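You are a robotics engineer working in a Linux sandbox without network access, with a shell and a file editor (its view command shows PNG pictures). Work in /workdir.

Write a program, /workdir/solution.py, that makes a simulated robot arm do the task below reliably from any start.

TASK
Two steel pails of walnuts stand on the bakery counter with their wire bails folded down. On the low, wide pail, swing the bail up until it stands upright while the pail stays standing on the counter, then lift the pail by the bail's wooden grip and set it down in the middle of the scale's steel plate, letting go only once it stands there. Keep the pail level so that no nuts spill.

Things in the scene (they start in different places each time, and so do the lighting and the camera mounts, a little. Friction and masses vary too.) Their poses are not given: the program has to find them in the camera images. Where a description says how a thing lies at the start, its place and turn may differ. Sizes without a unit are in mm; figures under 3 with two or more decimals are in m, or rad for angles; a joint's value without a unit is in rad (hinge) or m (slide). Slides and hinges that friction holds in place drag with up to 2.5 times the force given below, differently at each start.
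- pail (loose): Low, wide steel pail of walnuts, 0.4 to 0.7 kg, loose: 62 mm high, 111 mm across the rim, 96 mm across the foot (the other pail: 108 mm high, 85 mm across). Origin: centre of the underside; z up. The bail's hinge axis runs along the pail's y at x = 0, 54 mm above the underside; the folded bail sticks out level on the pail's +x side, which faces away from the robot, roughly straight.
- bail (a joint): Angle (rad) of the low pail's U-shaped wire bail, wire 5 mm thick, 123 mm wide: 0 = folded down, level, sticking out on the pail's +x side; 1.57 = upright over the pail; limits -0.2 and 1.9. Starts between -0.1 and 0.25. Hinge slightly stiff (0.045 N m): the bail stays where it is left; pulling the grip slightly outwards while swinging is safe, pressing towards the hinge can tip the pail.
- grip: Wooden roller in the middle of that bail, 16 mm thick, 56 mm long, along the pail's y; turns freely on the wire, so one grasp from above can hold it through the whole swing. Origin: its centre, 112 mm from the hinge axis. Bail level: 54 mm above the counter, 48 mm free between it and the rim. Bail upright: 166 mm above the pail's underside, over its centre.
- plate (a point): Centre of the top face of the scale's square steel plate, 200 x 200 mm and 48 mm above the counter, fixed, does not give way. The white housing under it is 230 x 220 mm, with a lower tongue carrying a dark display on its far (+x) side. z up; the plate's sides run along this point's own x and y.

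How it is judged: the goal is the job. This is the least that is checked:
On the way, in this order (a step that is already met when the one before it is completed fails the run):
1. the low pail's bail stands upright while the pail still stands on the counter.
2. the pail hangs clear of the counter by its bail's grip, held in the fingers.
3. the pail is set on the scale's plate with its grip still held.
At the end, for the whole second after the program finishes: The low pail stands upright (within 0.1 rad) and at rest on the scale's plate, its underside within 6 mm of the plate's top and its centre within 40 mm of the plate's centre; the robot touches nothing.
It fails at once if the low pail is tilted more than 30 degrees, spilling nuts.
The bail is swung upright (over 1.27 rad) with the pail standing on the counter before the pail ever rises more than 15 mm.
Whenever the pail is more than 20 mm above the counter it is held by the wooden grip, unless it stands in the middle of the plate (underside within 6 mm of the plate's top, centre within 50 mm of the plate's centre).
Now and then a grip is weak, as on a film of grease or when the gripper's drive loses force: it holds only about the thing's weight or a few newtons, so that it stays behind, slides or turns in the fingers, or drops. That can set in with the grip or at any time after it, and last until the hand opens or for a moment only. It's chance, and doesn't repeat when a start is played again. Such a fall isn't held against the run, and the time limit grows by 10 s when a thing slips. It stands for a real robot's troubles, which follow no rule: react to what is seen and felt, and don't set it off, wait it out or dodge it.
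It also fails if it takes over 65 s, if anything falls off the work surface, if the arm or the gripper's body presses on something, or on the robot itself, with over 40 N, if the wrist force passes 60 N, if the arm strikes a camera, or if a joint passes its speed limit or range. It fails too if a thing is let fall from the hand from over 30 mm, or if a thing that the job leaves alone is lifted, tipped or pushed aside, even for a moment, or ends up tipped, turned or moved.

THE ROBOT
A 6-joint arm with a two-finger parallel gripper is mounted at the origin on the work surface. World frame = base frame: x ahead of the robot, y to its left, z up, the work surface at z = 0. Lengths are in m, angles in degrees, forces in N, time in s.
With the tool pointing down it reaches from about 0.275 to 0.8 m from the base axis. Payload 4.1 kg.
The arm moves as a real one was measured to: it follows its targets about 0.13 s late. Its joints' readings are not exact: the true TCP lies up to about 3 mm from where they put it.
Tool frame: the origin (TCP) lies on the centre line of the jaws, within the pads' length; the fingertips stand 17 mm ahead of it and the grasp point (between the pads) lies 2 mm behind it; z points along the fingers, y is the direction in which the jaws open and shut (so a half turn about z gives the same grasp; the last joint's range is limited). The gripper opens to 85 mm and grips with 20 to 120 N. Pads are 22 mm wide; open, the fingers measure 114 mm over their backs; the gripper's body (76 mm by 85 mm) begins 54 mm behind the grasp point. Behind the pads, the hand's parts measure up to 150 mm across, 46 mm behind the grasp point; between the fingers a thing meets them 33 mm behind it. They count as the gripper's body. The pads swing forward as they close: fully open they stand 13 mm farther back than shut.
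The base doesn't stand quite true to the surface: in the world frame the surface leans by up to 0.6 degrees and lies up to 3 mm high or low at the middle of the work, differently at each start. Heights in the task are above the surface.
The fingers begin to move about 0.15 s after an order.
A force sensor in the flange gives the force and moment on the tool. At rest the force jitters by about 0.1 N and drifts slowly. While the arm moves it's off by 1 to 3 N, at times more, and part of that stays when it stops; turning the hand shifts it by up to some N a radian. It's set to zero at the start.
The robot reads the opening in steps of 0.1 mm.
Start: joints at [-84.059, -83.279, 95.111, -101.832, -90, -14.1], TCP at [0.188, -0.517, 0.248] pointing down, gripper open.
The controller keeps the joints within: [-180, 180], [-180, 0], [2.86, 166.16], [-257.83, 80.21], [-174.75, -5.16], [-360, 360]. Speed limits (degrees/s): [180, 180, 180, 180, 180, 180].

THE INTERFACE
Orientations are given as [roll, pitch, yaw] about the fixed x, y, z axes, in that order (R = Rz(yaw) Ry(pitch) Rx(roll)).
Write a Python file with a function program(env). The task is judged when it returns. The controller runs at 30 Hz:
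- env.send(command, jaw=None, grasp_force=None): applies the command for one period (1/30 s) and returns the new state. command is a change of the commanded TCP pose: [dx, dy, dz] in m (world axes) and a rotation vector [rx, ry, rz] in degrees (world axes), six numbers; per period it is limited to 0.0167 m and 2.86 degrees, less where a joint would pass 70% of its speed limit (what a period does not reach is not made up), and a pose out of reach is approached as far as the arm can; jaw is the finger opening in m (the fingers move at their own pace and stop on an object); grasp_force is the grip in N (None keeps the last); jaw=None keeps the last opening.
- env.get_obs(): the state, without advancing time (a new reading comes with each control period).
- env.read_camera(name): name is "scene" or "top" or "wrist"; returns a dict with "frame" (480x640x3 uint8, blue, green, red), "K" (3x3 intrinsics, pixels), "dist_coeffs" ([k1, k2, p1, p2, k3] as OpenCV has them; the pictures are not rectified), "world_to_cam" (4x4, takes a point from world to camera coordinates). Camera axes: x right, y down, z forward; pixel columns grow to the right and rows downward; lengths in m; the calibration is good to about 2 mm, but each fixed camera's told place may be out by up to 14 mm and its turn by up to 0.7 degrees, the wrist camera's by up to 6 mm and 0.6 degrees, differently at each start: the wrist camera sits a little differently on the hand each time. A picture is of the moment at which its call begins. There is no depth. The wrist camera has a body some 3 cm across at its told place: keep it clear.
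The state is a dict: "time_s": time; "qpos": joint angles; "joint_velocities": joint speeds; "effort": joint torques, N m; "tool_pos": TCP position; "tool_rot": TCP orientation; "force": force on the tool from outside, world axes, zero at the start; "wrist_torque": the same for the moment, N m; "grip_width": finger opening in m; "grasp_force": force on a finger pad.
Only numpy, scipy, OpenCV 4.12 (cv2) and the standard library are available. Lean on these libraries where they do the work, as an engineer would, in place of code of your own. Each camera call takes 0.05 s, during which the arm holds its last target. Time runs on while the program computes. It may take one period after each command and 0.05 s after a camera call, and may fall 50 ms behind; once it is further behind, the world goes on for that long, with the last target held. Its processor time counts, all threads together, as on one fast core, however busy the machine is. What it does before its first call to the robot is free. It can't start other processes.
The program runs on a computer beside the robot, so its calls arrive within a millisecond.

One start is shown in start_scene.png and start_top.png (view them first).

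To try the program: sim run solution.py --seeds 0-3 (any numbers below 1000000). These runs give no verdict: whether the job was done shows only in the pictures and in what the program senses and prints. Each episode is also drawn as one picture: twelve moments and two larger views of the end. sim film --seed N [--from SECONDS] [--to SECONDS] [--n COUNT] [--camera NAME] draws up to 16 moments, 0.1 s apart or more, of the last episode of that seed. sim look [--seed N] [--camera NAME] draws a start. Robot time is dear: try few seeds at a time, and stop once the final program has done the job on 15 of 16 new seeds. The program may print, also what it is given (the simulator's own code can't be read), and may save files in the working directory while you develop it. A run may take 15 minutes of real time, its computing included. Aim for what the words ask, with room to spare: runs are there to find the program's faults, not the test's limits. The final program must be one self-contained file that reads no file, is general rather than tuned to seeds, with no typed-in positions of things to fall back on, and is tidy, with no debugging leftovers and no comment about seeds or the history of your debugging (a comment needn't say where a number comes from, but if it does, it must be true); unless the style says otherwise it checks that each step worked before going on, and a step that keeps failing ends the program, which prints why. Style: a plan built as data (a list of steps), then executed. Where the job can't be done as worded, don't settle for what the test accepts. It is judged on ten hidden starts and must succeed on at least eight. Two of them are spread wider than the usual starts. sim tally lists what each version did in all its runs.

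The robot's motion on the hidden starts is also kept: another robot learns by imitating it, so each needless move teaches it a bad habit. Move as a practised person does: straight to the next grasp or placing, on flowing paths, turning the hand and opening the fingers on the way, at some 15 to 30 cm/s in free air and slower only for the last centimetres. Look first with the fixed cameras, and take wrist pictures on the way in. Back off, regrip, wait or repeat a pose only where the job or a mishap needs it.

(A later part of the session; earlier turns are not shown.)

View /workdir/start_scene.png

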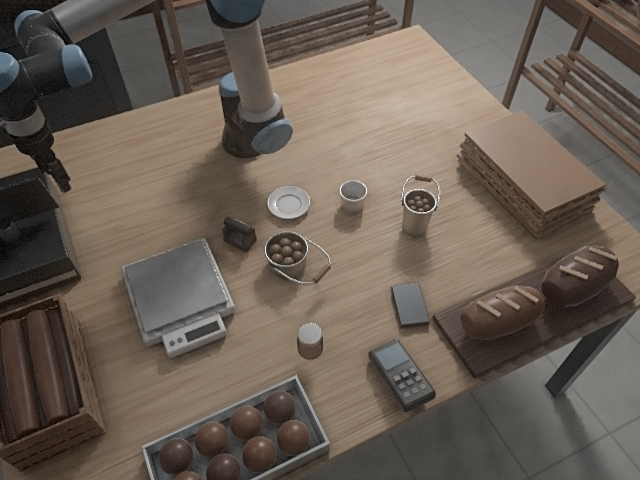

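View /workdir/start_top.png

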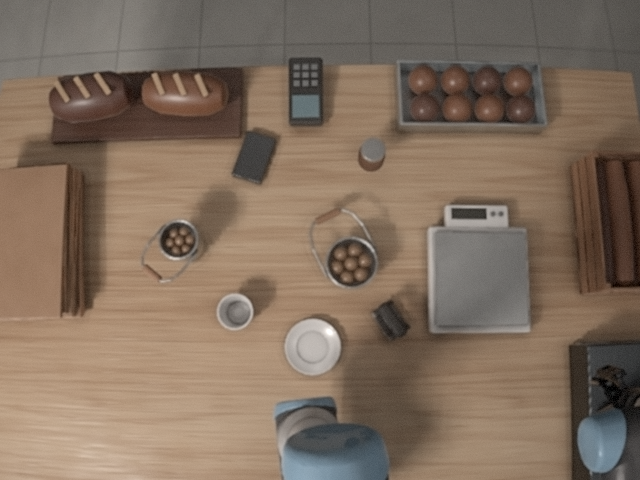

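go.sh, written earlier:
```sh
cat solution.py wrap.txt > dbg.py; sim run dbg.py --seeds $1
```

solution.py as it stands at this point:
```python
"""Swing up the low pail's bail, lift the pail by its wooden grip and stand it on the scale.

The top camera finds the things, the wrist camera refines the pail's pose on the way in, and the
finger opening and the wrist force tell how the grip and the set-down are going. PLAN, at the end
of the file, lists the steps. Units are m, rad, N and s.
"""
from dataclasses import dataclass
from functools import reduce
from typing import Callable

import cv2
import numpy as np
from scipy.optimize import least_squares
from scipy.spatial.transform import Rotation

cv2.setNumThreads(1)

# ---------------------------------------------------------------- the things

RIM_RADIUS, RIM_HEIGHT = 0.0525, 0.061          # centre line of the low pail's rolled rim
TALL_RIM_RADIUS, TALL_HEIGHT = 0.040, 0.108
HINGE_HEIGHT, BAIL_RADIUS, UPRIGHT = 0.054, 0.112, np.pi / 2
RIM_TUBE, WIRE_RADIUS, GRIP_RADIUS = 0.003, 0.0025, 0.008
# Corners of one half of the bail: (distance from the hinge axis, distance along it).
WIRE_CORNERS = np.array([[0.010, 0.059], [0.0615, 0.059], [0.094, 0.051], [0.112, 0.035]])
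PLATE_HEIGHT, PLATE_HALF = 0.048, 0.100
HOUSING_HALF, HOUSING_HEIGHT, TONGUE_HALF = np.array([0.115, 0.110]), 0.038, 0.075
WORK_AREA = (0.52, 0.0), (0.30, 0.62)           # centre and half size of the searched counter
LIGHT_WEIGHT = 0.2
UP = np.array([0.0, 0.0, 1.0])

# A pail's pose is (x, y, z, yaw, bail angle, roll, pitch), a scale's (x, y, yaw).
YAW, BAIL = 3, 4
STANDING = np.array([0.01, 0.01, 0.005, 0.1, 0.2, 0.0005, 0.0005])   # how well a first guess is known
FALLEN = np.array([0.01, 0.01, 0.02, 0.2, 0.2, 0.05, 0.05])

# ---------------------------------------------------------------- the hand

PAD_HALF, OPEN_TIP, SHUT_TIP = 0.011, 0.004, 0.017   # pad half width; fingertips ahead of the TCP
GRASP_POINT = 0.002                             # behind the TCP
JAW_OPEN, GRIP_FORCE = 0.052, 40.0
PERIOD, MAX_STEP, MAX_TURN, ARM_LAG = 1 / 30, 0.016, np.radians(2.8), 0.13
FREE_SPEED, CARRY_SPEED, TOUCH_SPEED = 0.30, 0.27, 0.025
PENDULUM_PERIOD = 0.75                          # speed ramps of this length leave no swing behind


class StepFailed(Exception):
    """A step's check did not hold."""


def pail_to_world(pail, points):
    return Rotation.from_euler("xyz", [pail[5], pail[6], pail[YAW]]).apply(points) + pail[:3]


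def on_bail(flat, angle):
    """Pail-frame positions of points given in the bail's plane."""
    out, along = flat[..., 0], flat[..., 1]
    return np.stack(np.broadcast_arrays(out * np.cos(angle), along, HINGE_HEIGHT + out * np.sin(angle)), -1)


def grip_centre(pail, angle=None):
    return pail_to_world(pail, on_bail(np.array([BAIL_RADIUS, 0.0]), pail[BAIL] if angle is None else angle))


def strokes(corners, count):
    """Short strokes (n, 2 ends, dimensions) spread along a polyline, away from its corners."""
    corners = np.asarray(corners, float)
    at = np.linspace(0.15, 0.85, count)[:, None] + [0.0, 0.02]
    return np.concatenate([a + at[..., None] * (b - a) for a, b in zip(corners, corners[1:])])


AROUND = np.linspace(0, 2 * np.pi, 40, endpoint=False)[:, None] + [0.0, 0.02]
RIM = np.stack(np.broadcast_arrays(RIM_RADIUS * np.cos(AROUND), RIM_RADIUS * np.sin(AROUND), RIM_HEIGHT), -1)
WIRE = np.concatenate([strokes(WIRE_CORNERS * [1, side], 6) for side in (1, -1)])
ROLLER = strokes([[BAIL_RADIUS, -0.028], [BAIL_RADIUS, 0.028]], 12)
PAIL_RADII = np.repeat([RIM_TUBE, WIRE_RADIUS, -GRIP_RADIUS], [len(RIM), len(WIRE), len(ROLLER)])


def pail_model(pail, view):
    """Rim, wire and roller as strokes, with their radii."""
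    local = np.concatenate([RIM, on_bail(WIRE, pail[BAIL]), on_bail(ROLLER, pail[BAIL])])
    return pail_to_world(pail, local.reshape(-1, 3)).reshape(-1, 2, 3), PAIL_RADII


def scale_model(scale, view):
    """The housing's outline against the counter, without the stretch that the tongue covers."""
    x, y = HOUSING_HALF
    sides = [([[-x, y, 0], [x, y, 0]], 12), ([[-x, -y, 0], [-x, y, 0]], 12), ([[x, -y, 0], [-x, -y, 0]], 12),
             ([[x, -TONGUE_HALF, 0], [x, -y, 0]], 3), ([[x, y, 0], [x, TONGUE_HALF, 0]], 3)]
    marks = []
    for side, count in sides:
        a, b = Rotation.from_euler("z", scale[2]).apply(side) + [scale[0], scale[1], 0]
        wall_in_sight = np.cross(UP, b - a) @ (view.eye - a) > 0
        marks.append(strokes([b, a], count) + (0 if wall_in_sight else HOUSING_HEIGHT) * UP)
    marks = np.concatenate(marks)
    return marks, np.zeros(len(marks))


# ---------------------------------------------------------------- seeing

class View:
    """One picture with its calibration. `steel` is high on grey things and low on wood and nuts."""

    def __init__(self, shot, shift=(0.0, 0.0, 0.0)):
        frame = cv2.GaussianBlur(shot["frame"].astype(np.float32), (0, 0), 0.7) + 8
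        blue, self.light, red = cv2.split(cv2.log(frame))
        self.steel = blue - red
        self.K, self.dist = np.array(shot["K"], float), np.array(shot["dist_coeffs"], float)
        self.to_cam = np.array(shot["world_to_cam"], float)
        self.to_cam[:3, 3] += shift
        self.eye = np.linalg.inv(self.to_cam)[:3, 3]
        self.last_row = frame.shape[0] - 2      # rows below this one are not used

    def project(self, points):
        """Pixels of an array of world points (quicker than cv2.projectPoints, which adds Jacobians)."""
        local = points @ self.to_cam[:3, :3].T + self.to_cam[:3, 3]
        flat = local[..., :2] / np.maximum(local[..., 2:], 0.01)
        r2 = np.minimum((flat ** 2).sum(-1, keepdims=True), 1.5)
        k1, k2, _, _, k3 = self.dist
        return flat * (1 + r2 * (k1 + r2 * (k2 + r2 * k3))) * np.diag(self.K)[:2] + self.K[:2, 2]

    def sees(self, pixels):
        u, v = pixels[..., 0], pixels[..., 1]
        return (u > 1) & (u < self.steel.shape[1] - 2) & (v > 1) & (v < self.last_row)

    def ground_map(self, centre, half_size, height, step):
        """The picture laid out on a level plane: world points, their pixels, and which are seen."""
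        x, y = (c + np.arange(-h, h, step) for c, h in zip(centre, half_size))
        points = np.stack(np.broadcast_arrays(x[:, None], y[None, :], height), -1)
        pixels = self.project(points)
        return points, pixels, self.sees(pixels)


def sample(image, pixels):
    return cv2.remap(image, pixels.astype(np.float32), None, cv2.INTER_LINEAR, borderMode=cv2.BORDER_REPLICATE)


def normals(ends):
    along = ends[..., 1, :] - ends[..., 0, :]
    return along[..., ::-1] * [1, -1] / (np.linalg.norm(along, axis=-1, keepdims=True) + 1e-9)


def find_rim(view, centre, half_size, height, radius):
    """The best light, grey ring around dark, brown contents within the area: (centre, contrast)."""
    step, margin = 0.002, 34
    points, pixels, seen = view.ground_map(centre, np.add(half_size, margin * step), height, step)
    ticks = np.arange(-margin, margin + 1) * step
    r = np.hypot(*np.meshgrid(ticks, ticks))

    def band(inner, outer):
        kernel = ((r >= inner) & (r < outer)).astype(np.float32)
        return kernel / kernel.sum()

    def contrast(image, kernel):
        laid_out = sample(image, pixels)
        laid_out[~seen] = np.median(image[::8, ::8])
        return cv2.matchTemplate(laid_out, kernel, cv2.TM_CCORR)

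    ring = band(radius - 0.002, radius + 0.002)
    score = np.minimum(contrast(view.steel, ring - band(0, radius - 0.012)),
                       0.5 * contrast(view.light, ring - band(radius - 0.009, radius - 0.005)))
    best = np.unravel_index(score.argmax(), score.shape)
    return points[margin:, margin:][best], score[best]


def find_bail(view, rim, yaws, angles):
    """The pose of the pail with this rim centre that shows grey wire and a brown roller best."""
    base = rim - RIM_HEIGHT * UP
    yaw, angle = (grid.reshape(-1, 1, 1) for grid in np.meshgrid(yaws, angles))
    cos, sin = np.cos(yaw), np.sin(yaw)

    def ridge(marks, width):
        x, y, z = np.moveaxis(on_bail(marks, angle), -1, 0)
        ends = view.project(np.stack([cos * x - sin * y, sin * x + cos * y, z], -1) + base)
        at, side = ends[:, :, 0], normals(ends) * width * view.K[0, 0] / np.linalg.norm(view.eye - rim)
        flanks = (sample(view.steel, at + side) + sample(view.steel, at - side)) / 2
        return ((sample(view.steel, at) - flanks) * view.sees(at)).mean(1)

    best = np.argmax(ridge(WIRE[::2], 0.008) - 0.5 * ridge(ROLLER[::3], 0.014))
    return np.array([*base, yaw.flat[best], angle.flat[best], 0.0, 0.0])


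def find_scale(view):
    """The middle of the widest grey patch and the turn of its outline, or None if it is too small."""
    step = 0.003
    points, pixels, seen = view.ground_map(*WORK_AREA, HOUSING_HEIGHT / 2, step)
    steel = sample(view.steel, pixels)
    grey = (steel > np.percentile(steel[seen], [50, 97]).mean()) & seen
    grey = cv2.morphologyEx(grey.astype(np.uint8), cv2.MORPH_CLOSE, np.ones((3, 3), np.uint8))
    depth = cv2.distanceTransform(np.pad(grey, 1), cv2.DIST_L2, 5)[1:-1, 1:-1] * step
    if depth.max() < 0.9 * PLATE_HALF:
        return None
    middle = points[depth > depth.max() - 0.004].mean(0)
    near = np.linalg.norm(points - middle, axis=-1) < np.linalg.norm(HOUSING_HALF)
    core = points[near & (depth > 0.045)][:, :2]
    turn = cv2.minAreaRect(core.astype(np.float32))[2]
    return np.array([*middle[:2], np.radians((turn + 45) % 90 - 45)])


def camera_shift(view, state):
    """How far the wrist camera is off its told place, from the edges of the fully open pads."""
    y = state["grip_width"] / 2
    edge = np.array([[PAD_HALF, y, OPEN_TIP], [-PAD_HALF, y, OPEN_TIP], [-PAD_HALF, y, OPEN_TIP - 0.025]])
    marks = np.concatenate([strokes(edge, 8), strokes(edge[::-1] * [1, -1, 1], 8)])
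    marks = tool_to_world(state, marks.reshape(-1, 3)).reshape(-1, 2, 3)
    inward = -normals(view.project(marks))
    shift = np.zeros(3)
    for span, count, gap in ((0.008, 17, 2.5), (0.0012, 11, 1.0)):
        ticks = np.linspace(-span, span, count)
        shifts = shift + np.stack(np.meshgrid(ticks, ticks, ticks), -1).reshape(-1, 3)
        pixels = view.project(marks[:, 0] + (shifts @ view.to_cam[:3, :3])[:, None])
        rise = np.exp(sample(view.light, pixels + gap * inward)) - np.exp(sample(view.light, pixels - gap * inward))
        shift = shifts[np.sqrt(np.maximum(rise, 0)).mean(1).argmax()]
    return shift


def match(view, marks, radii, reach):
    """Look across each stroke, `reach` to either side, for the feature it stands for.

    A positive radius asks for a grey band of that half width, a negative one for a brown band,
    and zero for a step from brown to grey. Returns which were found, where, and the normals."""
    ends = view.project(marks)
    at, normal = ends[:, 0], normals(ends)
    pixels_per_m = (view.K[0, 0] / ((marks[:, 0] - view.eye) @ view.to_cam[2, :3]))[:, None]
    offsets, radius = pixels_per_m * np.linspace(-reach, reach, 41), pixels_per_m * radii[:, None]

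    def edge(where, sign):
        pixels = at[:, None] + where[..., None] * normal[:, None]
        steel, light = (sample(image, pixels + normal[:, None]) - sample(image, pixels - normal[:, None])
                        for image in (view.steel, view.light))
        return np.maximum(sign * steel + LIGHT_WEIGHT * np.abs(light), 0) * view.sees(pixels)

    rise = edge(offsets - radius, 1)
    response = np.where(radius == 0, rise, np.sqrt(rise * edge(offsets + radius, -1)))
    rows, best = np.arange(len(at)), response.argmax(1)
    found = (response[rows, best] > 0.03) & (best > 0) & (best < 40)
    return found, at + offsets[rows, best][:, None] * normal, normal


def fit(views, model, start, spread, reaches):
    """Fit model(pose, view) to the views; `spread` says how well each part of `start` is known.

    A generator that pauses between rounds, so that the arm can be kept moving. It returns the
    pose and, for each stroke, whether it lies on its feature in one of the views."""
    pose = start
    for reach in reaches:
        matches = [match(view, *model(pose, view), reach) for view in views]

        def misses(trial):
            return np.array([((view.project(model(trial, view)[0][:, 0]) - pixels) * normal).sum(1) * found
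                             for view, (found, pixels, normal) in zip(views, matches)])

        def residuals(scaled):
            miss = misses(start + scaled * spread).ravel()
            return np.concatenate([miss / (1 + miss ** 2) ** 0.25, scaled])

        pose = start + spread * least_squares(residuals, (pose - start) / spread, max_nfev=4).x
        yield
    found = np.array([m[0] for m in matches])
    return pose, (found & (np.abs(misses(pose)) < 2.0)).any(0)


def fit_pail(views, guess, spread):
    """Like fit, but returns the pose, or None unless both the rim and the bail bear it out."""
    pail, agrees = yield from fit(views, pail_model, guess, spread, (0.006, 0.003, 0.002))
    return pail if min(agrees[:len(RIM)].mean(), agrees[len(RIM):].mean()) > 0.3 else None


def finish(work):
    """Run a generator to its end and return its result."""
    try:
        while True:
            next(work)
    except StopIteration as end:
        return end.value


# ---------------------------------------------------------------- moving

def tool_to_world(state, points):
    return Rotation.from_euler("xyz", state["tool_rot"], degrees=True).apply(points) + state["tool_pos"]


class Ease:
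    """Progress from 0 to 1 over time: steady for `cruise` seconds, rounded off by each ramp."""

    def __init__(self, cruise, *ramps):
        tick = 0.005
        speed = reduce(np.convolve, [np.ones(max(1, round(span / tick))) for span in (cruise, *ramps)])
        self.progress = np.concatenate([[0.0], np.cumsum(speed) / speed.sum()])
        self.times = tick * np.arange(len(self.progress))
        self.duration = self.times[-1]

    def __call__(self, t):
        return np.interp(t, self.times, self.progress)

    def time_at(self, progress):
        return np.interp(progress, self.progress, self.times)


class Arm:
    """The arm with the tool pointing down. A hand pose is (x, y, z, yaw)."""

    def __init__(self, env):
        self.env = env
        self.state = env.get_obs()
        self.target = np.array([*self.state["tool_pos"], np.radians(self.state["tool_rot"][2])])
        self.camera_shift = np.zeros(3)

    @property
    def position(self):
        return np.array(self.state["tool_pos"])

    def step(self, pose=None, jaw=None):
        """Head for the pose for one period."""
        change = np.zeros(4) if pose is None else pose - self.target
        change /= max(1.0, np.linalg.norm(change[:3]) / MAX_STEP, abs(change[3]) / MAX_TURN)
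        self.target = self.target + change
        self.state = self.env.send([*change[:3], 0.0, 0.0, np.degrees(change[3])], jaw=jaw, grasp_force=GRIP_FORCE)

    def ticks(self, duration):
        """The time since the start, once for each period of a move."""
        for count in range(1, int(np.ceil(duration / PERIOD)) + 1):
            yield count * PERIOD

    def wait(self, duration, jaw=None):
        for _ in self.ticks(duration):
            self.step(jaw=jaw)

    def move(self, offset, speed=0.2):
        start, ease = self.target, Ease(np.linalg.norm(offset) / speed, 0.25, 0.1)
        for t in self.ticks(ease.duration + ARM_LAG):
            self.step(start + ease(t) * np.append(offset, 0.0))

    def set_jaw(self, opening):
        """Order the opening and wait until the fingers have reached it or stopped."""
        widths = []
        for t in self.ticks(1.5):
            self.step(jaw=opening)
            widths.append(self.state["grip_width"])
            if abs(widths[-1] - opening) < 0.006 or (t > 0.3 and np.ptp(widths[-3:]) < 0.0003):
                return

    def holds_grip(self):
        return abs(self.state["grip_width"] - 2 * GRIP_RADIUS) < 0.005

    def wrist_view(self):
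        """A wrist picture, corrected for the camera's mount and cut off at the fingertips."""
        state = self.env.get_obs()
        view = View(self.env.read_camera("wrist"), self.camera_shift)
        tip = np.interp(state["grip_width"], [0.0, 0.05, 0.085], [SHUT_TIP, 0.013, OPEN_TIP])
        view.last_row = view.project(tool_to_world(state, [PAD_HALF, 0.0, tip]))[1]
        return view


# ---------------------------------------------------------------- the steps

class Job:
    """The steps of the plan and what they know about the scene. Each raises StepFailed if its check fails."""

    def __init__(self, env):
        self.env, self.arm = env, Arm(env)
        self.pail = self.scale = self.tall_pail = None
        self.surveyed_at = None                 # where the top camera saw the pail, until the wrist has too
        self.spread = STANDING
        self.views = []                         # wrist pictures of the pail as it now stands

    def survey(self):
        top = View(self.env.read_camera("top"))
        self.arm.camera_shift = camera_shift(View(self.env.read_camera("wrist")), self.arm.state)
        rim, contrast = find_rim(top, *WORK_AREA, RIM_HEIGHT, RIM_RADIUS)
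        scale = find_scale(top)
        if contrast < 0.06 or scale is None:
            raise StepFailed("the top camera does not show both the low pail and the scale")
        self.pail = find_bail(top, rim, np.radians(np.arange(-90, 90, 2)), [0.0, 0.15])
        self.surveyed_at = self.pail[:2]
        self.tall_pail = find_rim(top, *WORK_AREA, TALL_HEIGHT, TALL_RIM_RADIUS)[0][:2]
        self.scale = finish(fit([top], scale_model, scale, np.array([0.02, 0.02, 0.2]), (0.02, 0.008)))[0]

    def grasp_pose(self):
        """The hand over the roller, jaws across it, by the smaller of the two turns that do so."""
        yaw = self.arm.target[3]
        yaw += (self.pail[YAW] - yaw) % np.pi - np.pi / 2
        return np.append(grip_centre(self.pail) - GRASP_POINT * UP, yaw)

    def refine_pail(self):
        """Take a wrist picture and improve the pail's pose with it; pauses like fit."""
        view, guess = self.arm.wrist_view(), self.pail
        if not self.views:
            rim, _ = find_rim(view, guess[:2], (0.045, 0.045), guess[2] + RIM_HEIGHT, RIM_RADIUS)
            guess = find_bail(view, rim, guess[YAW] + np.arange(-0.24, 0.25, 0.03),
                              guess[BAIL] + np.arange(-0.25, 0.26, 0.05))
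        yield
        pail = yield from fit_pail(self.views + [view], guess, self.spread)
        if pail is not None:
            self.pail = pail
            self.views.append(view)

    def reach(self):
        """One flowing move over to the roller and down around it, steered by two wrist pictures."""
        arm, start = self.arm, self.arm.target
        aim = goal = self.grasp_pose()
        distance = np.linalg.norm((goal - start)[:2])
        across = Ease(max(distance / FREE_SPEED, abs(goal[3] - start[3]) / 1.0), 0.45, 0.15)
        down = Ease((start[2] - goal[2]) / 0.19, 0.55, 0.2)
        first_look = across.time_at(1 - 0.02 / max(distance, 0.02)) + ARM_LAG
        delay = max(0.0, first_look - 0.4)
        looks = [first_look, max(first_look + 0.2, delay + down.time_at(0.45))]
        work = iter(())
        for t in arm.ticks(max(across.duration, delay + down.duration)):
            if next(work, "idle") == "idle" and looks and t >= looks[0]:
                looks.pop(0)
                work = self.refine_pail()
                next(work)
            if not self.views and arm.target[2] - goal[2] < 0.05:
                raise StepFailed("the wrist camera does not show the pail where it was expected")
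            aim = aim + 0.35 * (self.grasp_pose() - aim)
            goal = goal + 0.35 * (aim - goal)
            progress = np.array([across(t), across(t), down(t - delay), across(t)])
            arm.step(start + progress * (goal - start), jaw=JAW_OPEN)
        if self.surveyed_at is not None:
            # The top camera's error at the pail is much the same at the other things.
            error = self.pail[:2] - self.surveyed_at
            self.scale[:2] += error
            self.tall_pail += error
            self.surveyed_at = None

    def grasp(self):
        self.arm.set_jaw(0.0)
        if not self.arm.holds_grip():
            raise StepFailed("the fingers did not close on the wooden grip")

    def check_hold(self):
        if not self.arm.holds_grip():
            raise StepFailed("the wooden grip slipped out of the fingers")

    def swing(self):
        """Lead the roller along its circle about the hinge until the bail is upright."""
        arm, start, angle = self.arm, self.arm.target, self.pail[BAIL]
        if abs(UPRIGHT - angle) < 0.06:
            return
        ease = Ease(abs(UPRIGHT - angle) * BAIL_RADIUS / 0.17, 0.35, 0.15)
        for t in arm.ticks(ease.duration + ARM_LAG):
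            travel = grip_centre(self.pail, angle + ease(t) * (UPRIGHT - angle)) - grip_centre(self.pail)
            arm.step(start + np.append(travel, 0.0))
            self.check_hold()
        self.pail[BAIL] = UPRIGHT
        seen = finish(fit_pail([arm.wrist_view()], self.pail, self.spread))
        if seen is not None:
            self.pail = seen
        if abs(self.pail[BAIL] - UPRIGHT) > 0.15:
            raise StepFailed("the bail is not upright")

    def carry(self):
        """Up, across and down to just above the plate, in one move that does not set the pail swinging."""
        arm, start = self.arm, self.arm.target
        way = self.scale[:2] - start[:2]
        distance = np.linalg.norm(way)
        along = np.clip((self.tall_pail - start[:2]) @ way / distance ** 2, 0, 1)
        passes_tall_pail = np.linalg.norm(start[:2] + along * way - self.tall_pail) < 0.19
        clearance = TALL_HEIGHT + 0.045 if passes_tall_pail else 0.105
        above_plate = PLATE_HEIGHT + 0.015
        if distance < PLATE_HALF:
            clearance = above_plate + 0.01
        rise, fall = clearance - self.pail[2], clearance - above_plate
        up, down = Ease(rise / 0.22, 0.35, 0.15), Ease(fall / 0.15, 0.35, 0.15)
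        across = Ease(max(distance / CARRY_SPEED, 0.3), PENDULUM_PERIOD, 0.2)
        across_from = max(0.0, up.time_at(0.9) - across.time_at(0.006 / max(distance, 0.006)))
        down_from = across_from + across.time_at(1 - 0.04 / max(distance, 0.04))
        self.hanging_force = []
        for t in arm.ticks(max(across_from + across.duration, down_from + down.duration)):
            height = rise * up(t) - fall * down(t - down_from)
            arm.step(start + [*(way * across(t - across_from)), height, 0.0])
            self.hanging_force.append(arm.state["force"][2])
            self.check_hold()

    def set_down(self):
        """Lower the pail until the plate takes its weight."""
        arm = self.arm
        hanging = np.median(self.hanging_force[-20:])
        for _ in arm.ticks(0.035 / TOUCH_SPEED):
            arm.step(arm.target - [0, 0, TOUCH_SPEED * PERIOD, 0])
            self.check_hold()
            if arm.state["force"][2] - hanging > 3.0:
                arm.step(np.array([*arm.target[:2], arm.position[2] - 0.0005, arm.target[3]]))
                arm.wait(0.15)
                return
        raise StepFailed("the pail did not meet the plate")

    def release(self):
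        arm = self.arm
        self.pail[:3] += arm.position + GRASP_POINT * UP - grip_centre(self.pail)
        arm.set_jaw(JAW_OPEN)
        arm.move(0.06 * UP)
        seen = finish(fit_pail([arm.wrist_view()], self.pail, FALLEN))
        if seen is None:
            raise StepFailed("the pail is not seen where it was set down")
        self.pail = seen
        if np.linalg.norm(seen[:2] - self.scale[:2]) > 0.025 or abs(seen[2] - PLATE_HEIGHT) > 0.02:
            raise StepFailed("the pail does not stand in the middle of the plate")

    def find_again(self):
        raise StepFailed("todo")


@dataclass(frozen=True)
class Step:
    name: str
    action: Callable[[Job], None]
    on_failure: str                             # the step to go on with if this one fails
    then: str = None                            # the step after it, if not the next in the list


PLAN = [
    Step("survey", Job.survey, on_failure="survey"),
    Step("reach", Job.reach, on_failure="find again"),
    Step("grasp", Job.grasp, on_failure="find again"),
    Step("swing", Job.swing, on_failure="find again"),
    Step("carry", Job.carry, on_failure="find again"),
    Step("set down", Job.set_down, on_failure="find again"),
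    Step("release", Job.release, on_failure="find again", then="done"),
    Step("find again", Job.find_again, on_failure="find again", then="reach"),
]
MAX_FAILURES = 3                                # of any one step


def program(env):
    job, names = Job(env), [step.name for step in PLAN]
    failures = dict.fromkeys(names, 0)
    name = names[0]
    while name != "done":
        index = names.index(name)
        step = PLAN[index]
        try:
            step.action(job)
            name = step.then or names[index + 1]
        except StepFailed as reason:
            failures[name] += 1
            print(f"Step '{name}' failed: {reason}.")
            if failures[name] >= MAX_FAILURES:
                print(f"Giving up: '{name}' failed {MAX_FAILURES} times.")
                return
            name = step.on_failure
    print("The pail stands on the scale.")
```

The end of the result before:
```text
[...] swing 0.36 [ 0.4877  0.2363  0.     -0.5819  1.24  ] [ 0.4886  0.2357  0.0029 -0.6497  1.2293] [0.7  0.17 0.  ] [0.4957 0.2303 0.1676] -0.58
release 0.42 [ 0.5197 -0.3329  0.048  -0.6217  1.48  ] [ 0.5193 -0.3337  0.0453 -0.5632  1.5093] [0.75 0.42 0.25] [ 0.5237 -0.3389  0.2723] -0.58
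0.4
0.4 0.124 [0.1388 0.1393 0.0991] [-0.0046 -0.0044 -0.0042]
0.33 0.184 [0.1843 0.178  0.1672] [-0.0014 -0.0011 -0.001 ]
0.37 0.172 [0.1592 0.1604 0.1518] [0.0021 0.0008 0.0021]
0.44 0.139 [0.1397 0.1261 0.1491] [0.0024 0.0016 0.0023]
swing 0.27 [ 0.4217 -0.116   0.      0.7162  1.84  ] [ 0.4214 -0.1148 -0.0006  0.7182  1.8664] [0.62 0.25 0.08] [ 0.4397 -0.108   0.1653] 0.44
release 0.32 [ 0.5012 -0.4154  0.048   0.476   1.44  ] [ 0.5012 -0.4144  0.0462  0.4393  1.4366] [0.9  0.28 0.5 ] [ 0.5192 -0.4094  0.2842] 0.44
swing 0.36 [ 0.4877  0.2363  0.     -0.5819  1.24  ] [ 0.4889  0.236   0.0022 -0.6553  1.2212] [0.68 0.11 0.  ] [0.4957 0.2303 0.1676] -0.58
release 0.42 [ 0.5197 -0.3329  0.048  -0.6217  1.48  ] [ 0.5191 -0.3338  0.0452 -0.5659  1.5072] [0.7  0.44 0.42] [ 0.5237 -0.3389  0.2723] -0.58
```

```bash
cd /workdir; python3 - <<'E'
s=open('solution.py').read()
def rep(a,b):
    global s
    assert a in s,a
    s=s.replace(a,b)
def between(a,b,new):
    global s
    i=s.index(a);j=s.index(b,i);s=s[:i]+new+s[j:]
rep("LIGHT_WEIGHT = 0.2\n","")
rep("LIGHT_WEIGHT *","0.2 *")
rep("JAW_OPEN, GRIP_FORCE = 0.052, 40.0","JAW_OPEN, GRIP_FORCE = 0.052, 30.0")
rep("0.30, 0.27, 0.025","0.30, 0.27, 0.022")
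rep("def scale_model(",'''def rim_model(pail, view):
    marks, radii = pail_model(pail, view)
    return marks[:len(RIM)], radii[:len(RIM)]


def scale_model(''')
between("def fit_pail","def finish",'''def fit_pail(views, guess, spread):
    """Like fit, but returns the pose and the share of the rim or the bail, if less, that bears it out."""
    pail, agrees = yield from fit(views, pail_model, guess, spread, (0.006, 0.003, 0.002))
    return pail, min(agrees[:len(RIM)].mean(), agrees[len(RIM):].mean())


def fit_rim(view, guess):
    """The pose moved sideways onto the rim in the picture, or None if no rim is near."""
    rim, contrast = find_rim(view, guess[:2], (0.04, 0.04), guess[2] + RIM_HEIGHT, RIM_RADIUS)
    if contrast < RIM_CONTRAST:
        return None
    return finish(fit([view], rim_model, np.concatenate([rim[:2], guess[2:]]), SLID, (0.003,)))[0]


''')
rep("FALLEN = np","SLID = np.array([0.01, 0.01, 1e-5, 1e-5, 1e-5, 1e-5, 1e-5])\nFALLEN = np")
rep("# ---------------------------------------------------------------- the hand","RIM_CONTRAST, SUPPORT = 0.1, 0.25               # the least that counts as seen\n\n# ---------------------------------------------------------------- the hand")
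rep("contrast < 0.06","contrast < RIM_CONTRAST")
between("    def set_jaw","    def holds_grip",'''    def open_jaw(self):
        """Order the fingers open and wait until they are clear of the roller."""
        for _ in self.ticks(1.0):
            self.step(jaw=JAW_OPEN)
            if self.state["grip_width"] > 4 * GRIP_RADIUS:
                return

    def close_jaw(self):
        widths = []
        for t in self.ticks(1.0):
            self.step(jaw=0.0)
            widths.append(self.state["grip_width"])
            if t > 0.2 and np.ptp(widths[-3:]) < 0.0003:
                return

''')
rep('''    def step(self, pose''','''    @property
    def force(self):
        return np.array(self.state["force"])

    def step(self, pose''')
rep('''    def wait(self, duration, jaw=None):
        for _ in self.ticks(duration):
            self.step(jaw=jaw)
''','''    def wait(self, duration):
        for _ in self.ticks(duration):
            self.step()
''')
rep('''        pail = yield from fit_pail(self.views + [view], guess, self.spread)
        if pail is not None:''','''        pail, support = yield from fit_pail(self.views + [view], guess, self.spread)
        if support > SUPPORT:''')
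rep('''        for t in arm.ticks(max(across.duration, delay + down.duration)):''','''        duration = max(across.duration, delay + down.duration)
        for t in arm.ticks(duration):''')
rep("jaw=JAW_OPEN)\n        if self.surveyed_at","jaw=JAW_OPEN if t < duration - 0.15 else 0.0)\n        if self.surveyed_at")
rep("self.arm.set_jaw(0.0)","self.arm.close_jaw()")
rep("        self.views = []  ","        self.hanging_force = None               # vertical wrist force with the pail in the air\n        self.views = []  ")
between("    def check_hold","@dataclass",'''    def check_hold(self):
        if not self.arm.holds_grip():
            self.pail_below_hand()
            raise StepFailed("the wooden grip slipped out of the fingers")

    def pail_below_hand(self):
        """Take it that the pail stands, on the plate or the counter, with its grip straight below the hand."""
        self.pail[:2] += (self.arm.position - grip_centre(self.pail))[:2]
        on_plate = np.linalg.norm(self.pail[:2] - self.scale[:2]) < PLATE_HALF
        self.pail[2] = PLATE_HEIGHT if on_plate else 0.0

    def measure_bail(self):
        """Update the held pail's place and bail angle from a wrist picture; return where the hand is upright."""
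        hand = self.arm.position
        seen = fit_rim(self.arm.wrist_view(), self.pail)
        if seen is None:
            raise StepFailed("the pail is not seen under its bail")
        outward = pail_to_world(seen, [1.0, 0.0, 0.0]) - seen[:3]
        seen[BAIL] = np.arccos(np.clip((hand - grip_centre(seen, UPRIGHT)) @ outward / BAIL_RADIUS, -1, 1))
        self.pail = seen
        return hand + grip_centre(seen, UPRIGHT) - grip_centre(seen)

    def swing(self):
        """Lead the roller along its circle about the hinge until the bail is upright.

        The pail slides if the circle is a millimetre out, so the hand gives way to force along
        the bail, and a picture near the top moves the end of the arc to over the pail."""
        arm, pail, start, rest = self.arm, self.pail.copy(), self.arm.target[:3], self.arm.force
        turn = UPRIGHT - pail[BAIL]
        if abs(turn) < LEVEL_ENOUGH:
            return
        ease = Ease(abs(turn) * BAIL_RADIUS / 0.17, 0.35, 0.15)
        hinge = pail_to_world(pail, HINGE_HEIGHT * UP)
        offset, pending, aimed = np.zeros(3), np.zeros(3), False

        def on_arc(progress):
            spoke = (grip_centre(pail, pail[BAIL] + progress * turn) - hinge) / BAIL_RADIUS
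            radius = BAIL_RADIUS + OUTWARD_PULL * progress * min(1.0, abs(turn))
            return start + hinge + radius * spoke - grip_centre(pail) + offset, spoke

        for t in arm.ticks(ease.duration + 0.2):
            point, spoke = on_arc(ease(t))
            arm.step(np.append(point, arm.target[3]))
            self.pail[BAIL] = pail[BAIL] + ease(t - ARM_LAG) * turn
            self.check_hold()
            push = (arm.force - rest) @ spoke
            offset += (push - np.clip(push, -2.5, 4.0)) * 0.0005 * PERIOD * spoke + 0.25 * pending
            pending *= 0.75
            if not aimed and abs(UPRIGHT - self.pail[BAIL]) < 0.25:
                pending, aimed = self.measure_bail() - on_arc(1.0)[0], True
                print("   mid", self.pail[BAIL], self.pail[:2] - pail[:2], pending, offset)
        self.measure_bail()
        print("   end", self.pail[BAIL], self.pail[:2] - pail[:2], offset)

    def carry(self):
        """Up, across and down to just above the plate, in one move that does not set the pail swinging."""
        arm, start = self.arm, self.arm.target
        way = self.scale[:2] - start[:2]
        distance = np.linalg.norm(way)
        along = np.clip((self.tall_pail - start[:2]) @ way / distance ** 2, 0, 1)
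        passes_tall_pail = np.linalg.norm(start[:2] + along * way - self.tall_pail) < 0.19
        above_plate = PLATE_HEIGHT + 0.018
        if distance < PLATE_HALF - RIM_RADIUS:
            clearance = above_plate + 0.01
        else:
            clearance = TALL_HEIGHT + (0.045 if passes_tall_pail else 0.0)
        rise, fall = clearance - self.pail[2], clearance - above_plate
        up, down = Ease(rise / 0.22, 0.35, 0.15), Ease(fall / 0.14, 0.35, 0.15)
        across = Ease(max(distance / CARRY_SPEED, 0.3), PENDULUM_PERIOD, 0.2)
        across_from = max(0.0, up.time_at(0.9) - across.time_at(0.006 / max(distance, 0.006)))
        down_from = max(up.duration, across_from + across.time_at(1 - 0.04 / max(distance, 0.04)))
        creep_from = down_from + down.duration - 0.2
        loads = []
        for t in arm.ticks(max(across_from + across.duration, down_from + down.duration)):
            height = rise * up(t) - fall * down(t - down_from) - TOUCH_SPEED * max(0.0, t - creep_from)
            arm.step(start + [*(way * across(t - across_from)), height, 0.0])
            self.check_hold()
            if t < down_from + 0.2:
                loads.append(arm.force[2])
                self.hanging_force = np.median(loads[-15:])
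            elif self.relief() > FIRM_TOUCH:
                return                          # it has slid down in the fingers and met the plate early

    def relief(self):
        """How much the plate pushes up on the pail."""
        return self.arm.force[2] - self.hanging_force

    def set_down(self):
        """Lower the pail until the plate carries it, and check that with the arm at rest."""
        arm, reliefs = self.arm, []
        for _ in arm.ticks((PLATE_HEIGHT + 0.03) / TOUCH_SPEED):
            self.check_hold()
            reliefs.append(self.relief())
            if reliefs[-1] > FIRM_TOUCH or (len(reliefs) >= 10 and min(reliefs[-10:]) > LIGHT_TOUCH):
                arm.step(np.array([*arm.target[:2], arm.position[2] + 0.0003, arm.target[3]]))
                arm.wait(0.2)
                self.check_hold()
                if self.relief() > LIGHT_TOUCH:
                    self.pail_below_hand()
                    return
                reliefs = []
            arm.step(arm.target - [0, 0, TOUCH_SPEED * PERIOD, 0])
        raise StepFailed("the pail did not meet the plate")

    def release(self):
        self.arm.open_jaw()
        self.arm.move(0.06 * UP)
        seen = fit_rim(self.arm.wrist_view(), self.pail)
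        if seen is None or np.linalg.norm(seen[:2] - self.scale[:2]) > 0.028:
            raise StepFailed("the pail is not seen in the middle of the plate")

    def find_again(self):
        """After a mishap: open the hand, rise, and look for the pail near where it was."""
        arm, last = self.arm, self.pail
        arm.open_jaw()
        for height, span in ((0.10, 0.08), (0.20, 0.16)):
            arm.move(max(0.0, grip_centre(last)[2] + height - arm.target[2]) * UP)
            view = arm.wrist_view()
            rims = [find_rim(view, last[:2], (span, span), level + RIM_HEIGHT, RIM_RADIUS)
                    for level in (0.0, PLATE_HEIGHT / 2, PLATE_HEIGHT)]
            rim, contrast = max(rims, key=lambda found: found[1])
            guesses = [find_bail(view, rim, last[YAW] + np.arange(-0.8, 0.8, 0.04), angles)
                       for angles in np.array_split(np.arange(-0.2, 1.9, 0.035), 5)]
            guesses.append(np.concatenate([rim - RIM_HEIGHT * UP, last[YAW:]]))
            pail, support = max((finish(fit_pail([view], guess, FALLEN)) for guess in guesses),
                                key=lambda found: found[1])
            if contrast > RIM_CONTRAST and support > SUPPORT:
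                self.pail, self.views, self.spread = pail, [view], FALLEN
                return
        raise StepFailed("the pail is not seen near the hand")


''')
rep('''        self.measure_bail()
        print("   end", self.pail[BAIL], self.pail[:2] - pail[:2], offset)
''','''        self.measure_bail()
        print("   end", self.pail[BAIL], self.pail[:2] - pail[:2], offset)

    def check_upright(self):
        if abs(UPRIGHT - self.pail[BAIL]) > LEVEL_ENOUGH:
            raise StepFailed("the bail does not stand upright")
''')
rep('''    Step("carry",''','''    Step("check bail", Job.check_upright, on_failure="swing"),
    Step("carry",''')
rep("PENDULUM_PERIOD = ","""OUTWARD_PULL = 0.0015                           # the swing's circle widens by this much
LEVEL_ENOUGH = 0.1                              # bail angle from upright at which the pail may be lifted
LIGHT_TOUCH, FIRM_TOUCH = 2.5, 9.0              # less than the lightest pail weighs; more than the heaviest
PENDULUM_PERIOD = """)
open('solution.py','w').write(s)
E
sed -i "s/g\[40:\].mean()\]/g[40:].mean() if len(g)>40 else 0]/; s/r=yield from _fit(\*a);g=r\[1\]/r=yield from _fit(*a);g=r[1]\n        if len(g)==40: return r/" wrap.txt
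sh go.sh 0-3
```

```text
seed 0: ran (14.6 s, 0.05 s of it while the program computed)
  peaks (forces smoothed over 0.04 s; joint_speed as a share of its limit): {'wrist_N': 10.02, 'joint_speed': 0.34}
  printed:
         fit 1 [ 0.5185 -0.3386  0.1685] [1. 1.]
    survey    t=0.00 [ 0.1885 -0.5167  0.2483] F [0. 0. 0.] w 0.0854 0.0  [ 0.0018  0.0022 -0.0012]
         fit 1 [ 0.4946  0.2303  0.0022 -0.5768 -0.0861 -0.     -0.    ] [1. 1.]
         fit 2 [ 0.4946  0.2304  0.0019 -0.5768 -0.088  -0.     -0.    ] [1. 1.]
    reach     t=4.72 [0.588  0.1695 0.0447] F [ 3.8 -2.8  0.2] w 0.0462 0.0 [ 0.507  -0.3403  0.1685] 
    grasp     t=5.02 [0.5881 0.1695 0.044 ] F [ 3.3 -2.7 -0.3] w 0.0149 29.2  
       mid 1.3918269539649972 [ 0.0026 -0.0008] [ 0.0022 -0.0014 -0.0013] [-0.  0. -0.]
       end 1.57291577361877 [ 0.0026 -0.0009] [ 0.0021 -0.0013 -0.0014]
    swing     t=6.87 [0.4966 0.2291 0.1661] F [ 3.1 -2.8  0.3] w 0.0149 29.6  
    check bail t=6.87 [0.4966 0.2291 0.1661] F [ 3.1 -2.8  0.3] w 0.0149 29.6  
    carry     t=11.15 [ 0.5069 -0.3401  0.2285] F [ 3.1 -2.9 -5.7] w 0.0149 29.3  
    set down  t=12.15 [ 0.5071 -0.3402  0.2111] F [ 5.2 -2.6 -0.7] w 0.0149 29.7  
    release   t=13.25 [ 0.5071 -0.3403  0.2709] F [ 3.6 -3.2 -0.7] w 0.0519 0.0  
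    The pail stands on the scale.
    tag 13974394
seed 1: ran (12.22 s, 0.07 s of it while the program computed)
  peaks (forces smoothed over 0.04 s; joint_speed as a share of its limit): {'wrist_N': 11.48, 'joint_speed': 0.21}
  printed:
         fit 1 [ 0.4944 -0.3809 -0.0862] [0.82 1.  ]
    survey    t=0.00 [ 0.1885 -0.5167  0.2483] F [0. 0. 0.] w 0.0854 0.0  [-0.0042  0.0012 -0.0005]
         fit 1 [ 0.4379 -0.1078 -0.001   0.4412  0.1778  0.      0.    ] [0.98 0.98]
         fit 2 [ 0.4378 -0.1079 -0.001   0.4377  0.1867  0.      0.    ] [1.   0.98]
    reach     t=4.00 [ 0.5374 -0.0612  0.0725] F [ 0.1  0.9 -0.1] w 0.0506 0.0 [ 0.5042 -0.3988 -0.0862] 
    grasp     t=4.33 [ 0.5375 -0.0612  0.0718] F [-0.   1.1  0. ] w 0.0149 29.2  
       mid 1.3264035435425099 [-0.0019 -0.0009] [-0.0018 -0.0011  0.0001] [0. 0. 0.]
       end 1.5719077131772898 [-0.0017 -0.0001] [-0.0018 -0.0011  0.0001]
    swing     t=5.98 [ 0.4364 -0.1087  0.1648] F [-0.1  2.5  2.9] w 0.0149 29.5  
    check bail t=5.98 [ 0.4364 -0.1087  0.1648] F [-0.1  2.5  2.9] w 0.0149 29.5  
    carry     t=8.80 [ 0.504  -0.3985  0.2293] F [ 0.3  0.5 -6. ] w 0.0149 29.3  
    set down  t=9.77 [ 0.5043 -0.3987  0.213 ] F [1.5 1.1 0.5] w 0.0149 29.8  
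    release   t=10.87 [ 0.5043 -0.3988  0.2728] F [ 0.7  1.  -0.3] w 0.0519 0.0  
    The pail stands on the scale.
    tag 13972351
seed 2: ran (15.24 s, 0.06 s of it while the program computed)
  peaks (forces smoothed over 0.04 s; joint_speed as a share of its limit): {'wrist_N': 8.51, 'joint_speed': 0.32}
  printed:
         fit 1 [ 0.5314 -0.2831 -0.0386] [1. 1.]
    survey    t=0.00 [ 0.1885 -0.5167  0.2483] F [0. 0. 0.] w 0.0854 0.0  [0.0005 0.0028 0.0015]
         fit 1 [ 0.4636  0.3623  0.0023 -0.4306  0.1368  0.     -0.    ] [0.98 1.  ]
         fit 2 [ 0.4637  0.3619  0.0018 -0.4333  0.1471  0.0001 -0.0001] [0.95 1.  ]
    reach     t=5.16 [0.5642 0.3153 0.0708] F [-1.  -1.3  0.4] w 0.0462 0.0 [ 0.5152 -0.2873 -0.0386] 
    grasp     t=5.46 [0.5643 0.3153 0.0702] F [-1.  -1.2  0.8] w 0.0149 29.2  
       mid 1.3302502965219105 [-0.002   0.0011] [-0.0021  0.001  -0.    ] [-0.  0. -0.]
       end 1.5674912044396618 [-0.0022  0.001 ] [-0.002   0.001  -0.0001]
    swing     t=7.14 [0.4619 0.3626 0.1672] F [ 0.3 -2.1 -0.2] w 0.0149 29.3  
    check bail t=7.14 [0.4619 0.3626 0.1672] F [ 0.3 -2.1 -0.2] w 0.0149 29.3  
    carry     t=11.72 [ 0.5149 -0.2871  0.23  ] F [-0.4 -0.7 -5.2] w 0.0149 29.3  
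    set down  t=12.79 [ 0.5152 -0.2872  0.2107] F [-0.2 -1.3 -1.3] w 0.0149 29.7  
    release   t=13.89 [ 0.5152 -0.2873  0.2706] F [-0.5 -1.4 -0.5] w 0.0519 0.0  
    The pail stands on the scale.
    tag 13976213
seed 3: ran (12.27 s, 0.06 s of it while the program computed)
  peaks (forces smoothed over 0.04 s; joint_speed as a share of its limit): {'wrist_N': 13.35, 'joint_speed': 0.22}
  printed:
         fit 1 [ 0.4937 -0.3085 -0.0351] [1. 1.]
    survey    t=0.00 [ 0.1885 -0.5167  0.2483] F [0. 0. 0.] w 0.0854 0.0  [ 0.     -0.0012 -0.003 ]
         fit 1 [ 0.4826 -0.0754 -0.0051  0.2422  0.1407 -0.     -0.    ] [0.82 0.71]
         fit 2 [ 0.4825 -0.0755 -0.005   0.2392  0.1387 -0.     -0.0001] [0.78 0.71]
    reach     t=4.09 [ 0.5902 -0.0492  0.0631] F [-0.7 -0.3  0.3] w 0.0462 0.0 [ 0.4922 -0.296  -0.0351] 
    grasp     t=4.39 [ 0.5902 -0.0492  0.0624] F [-0.8 -0.9 -0.1] w 0.0149 29.2  
       mid 1.3185953156907257 [-0.0024 -0.001 ] [-0.0025 -0.0008  0.0006] [0. 0. 0.]
       end 1.5699233954263287 [-0.0023 -0.0002] [-0.0025 -0.0008  0.0007]
    swing     t=6.11 [ 0.4804 -0.0761  0.1613] F [0.8 1.8 2.2] w 0.0149 29.5  
    check bail t=6.11 [ 0.4804 -0.0761  0.1613] F [0.8 1.8 2.2] w 0.0149 29.5  
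    carry     t=8.62 [ 0.492  -0.2958  0.231 ] F [ 0.1 -0.1 -6.6] w 0.0149 29.3  
    set down  t=9.82 [ 0.4923 -0.2959  0.2091] F [ 0.6  0.4 -0.6] w 0.0149 29.8  
    release   t=10.93 [ 0.4922 -0.296   0.2689] F [-0.5 -0.1 -0.5] w 0.0519 0.0  
    The pail stands on the scale.
    tag 13971610
seed 0 drawn, picture: /workdir/pics/film_12_0.png
seed 1 drawn, picture: /workdir/pics/film_12_1.png
seed 2 drawn, picture: /workdir/pics/film_12_2.png
seed 3 drawn, picture: /workdir/pics/film_12_3.png
4 run
```

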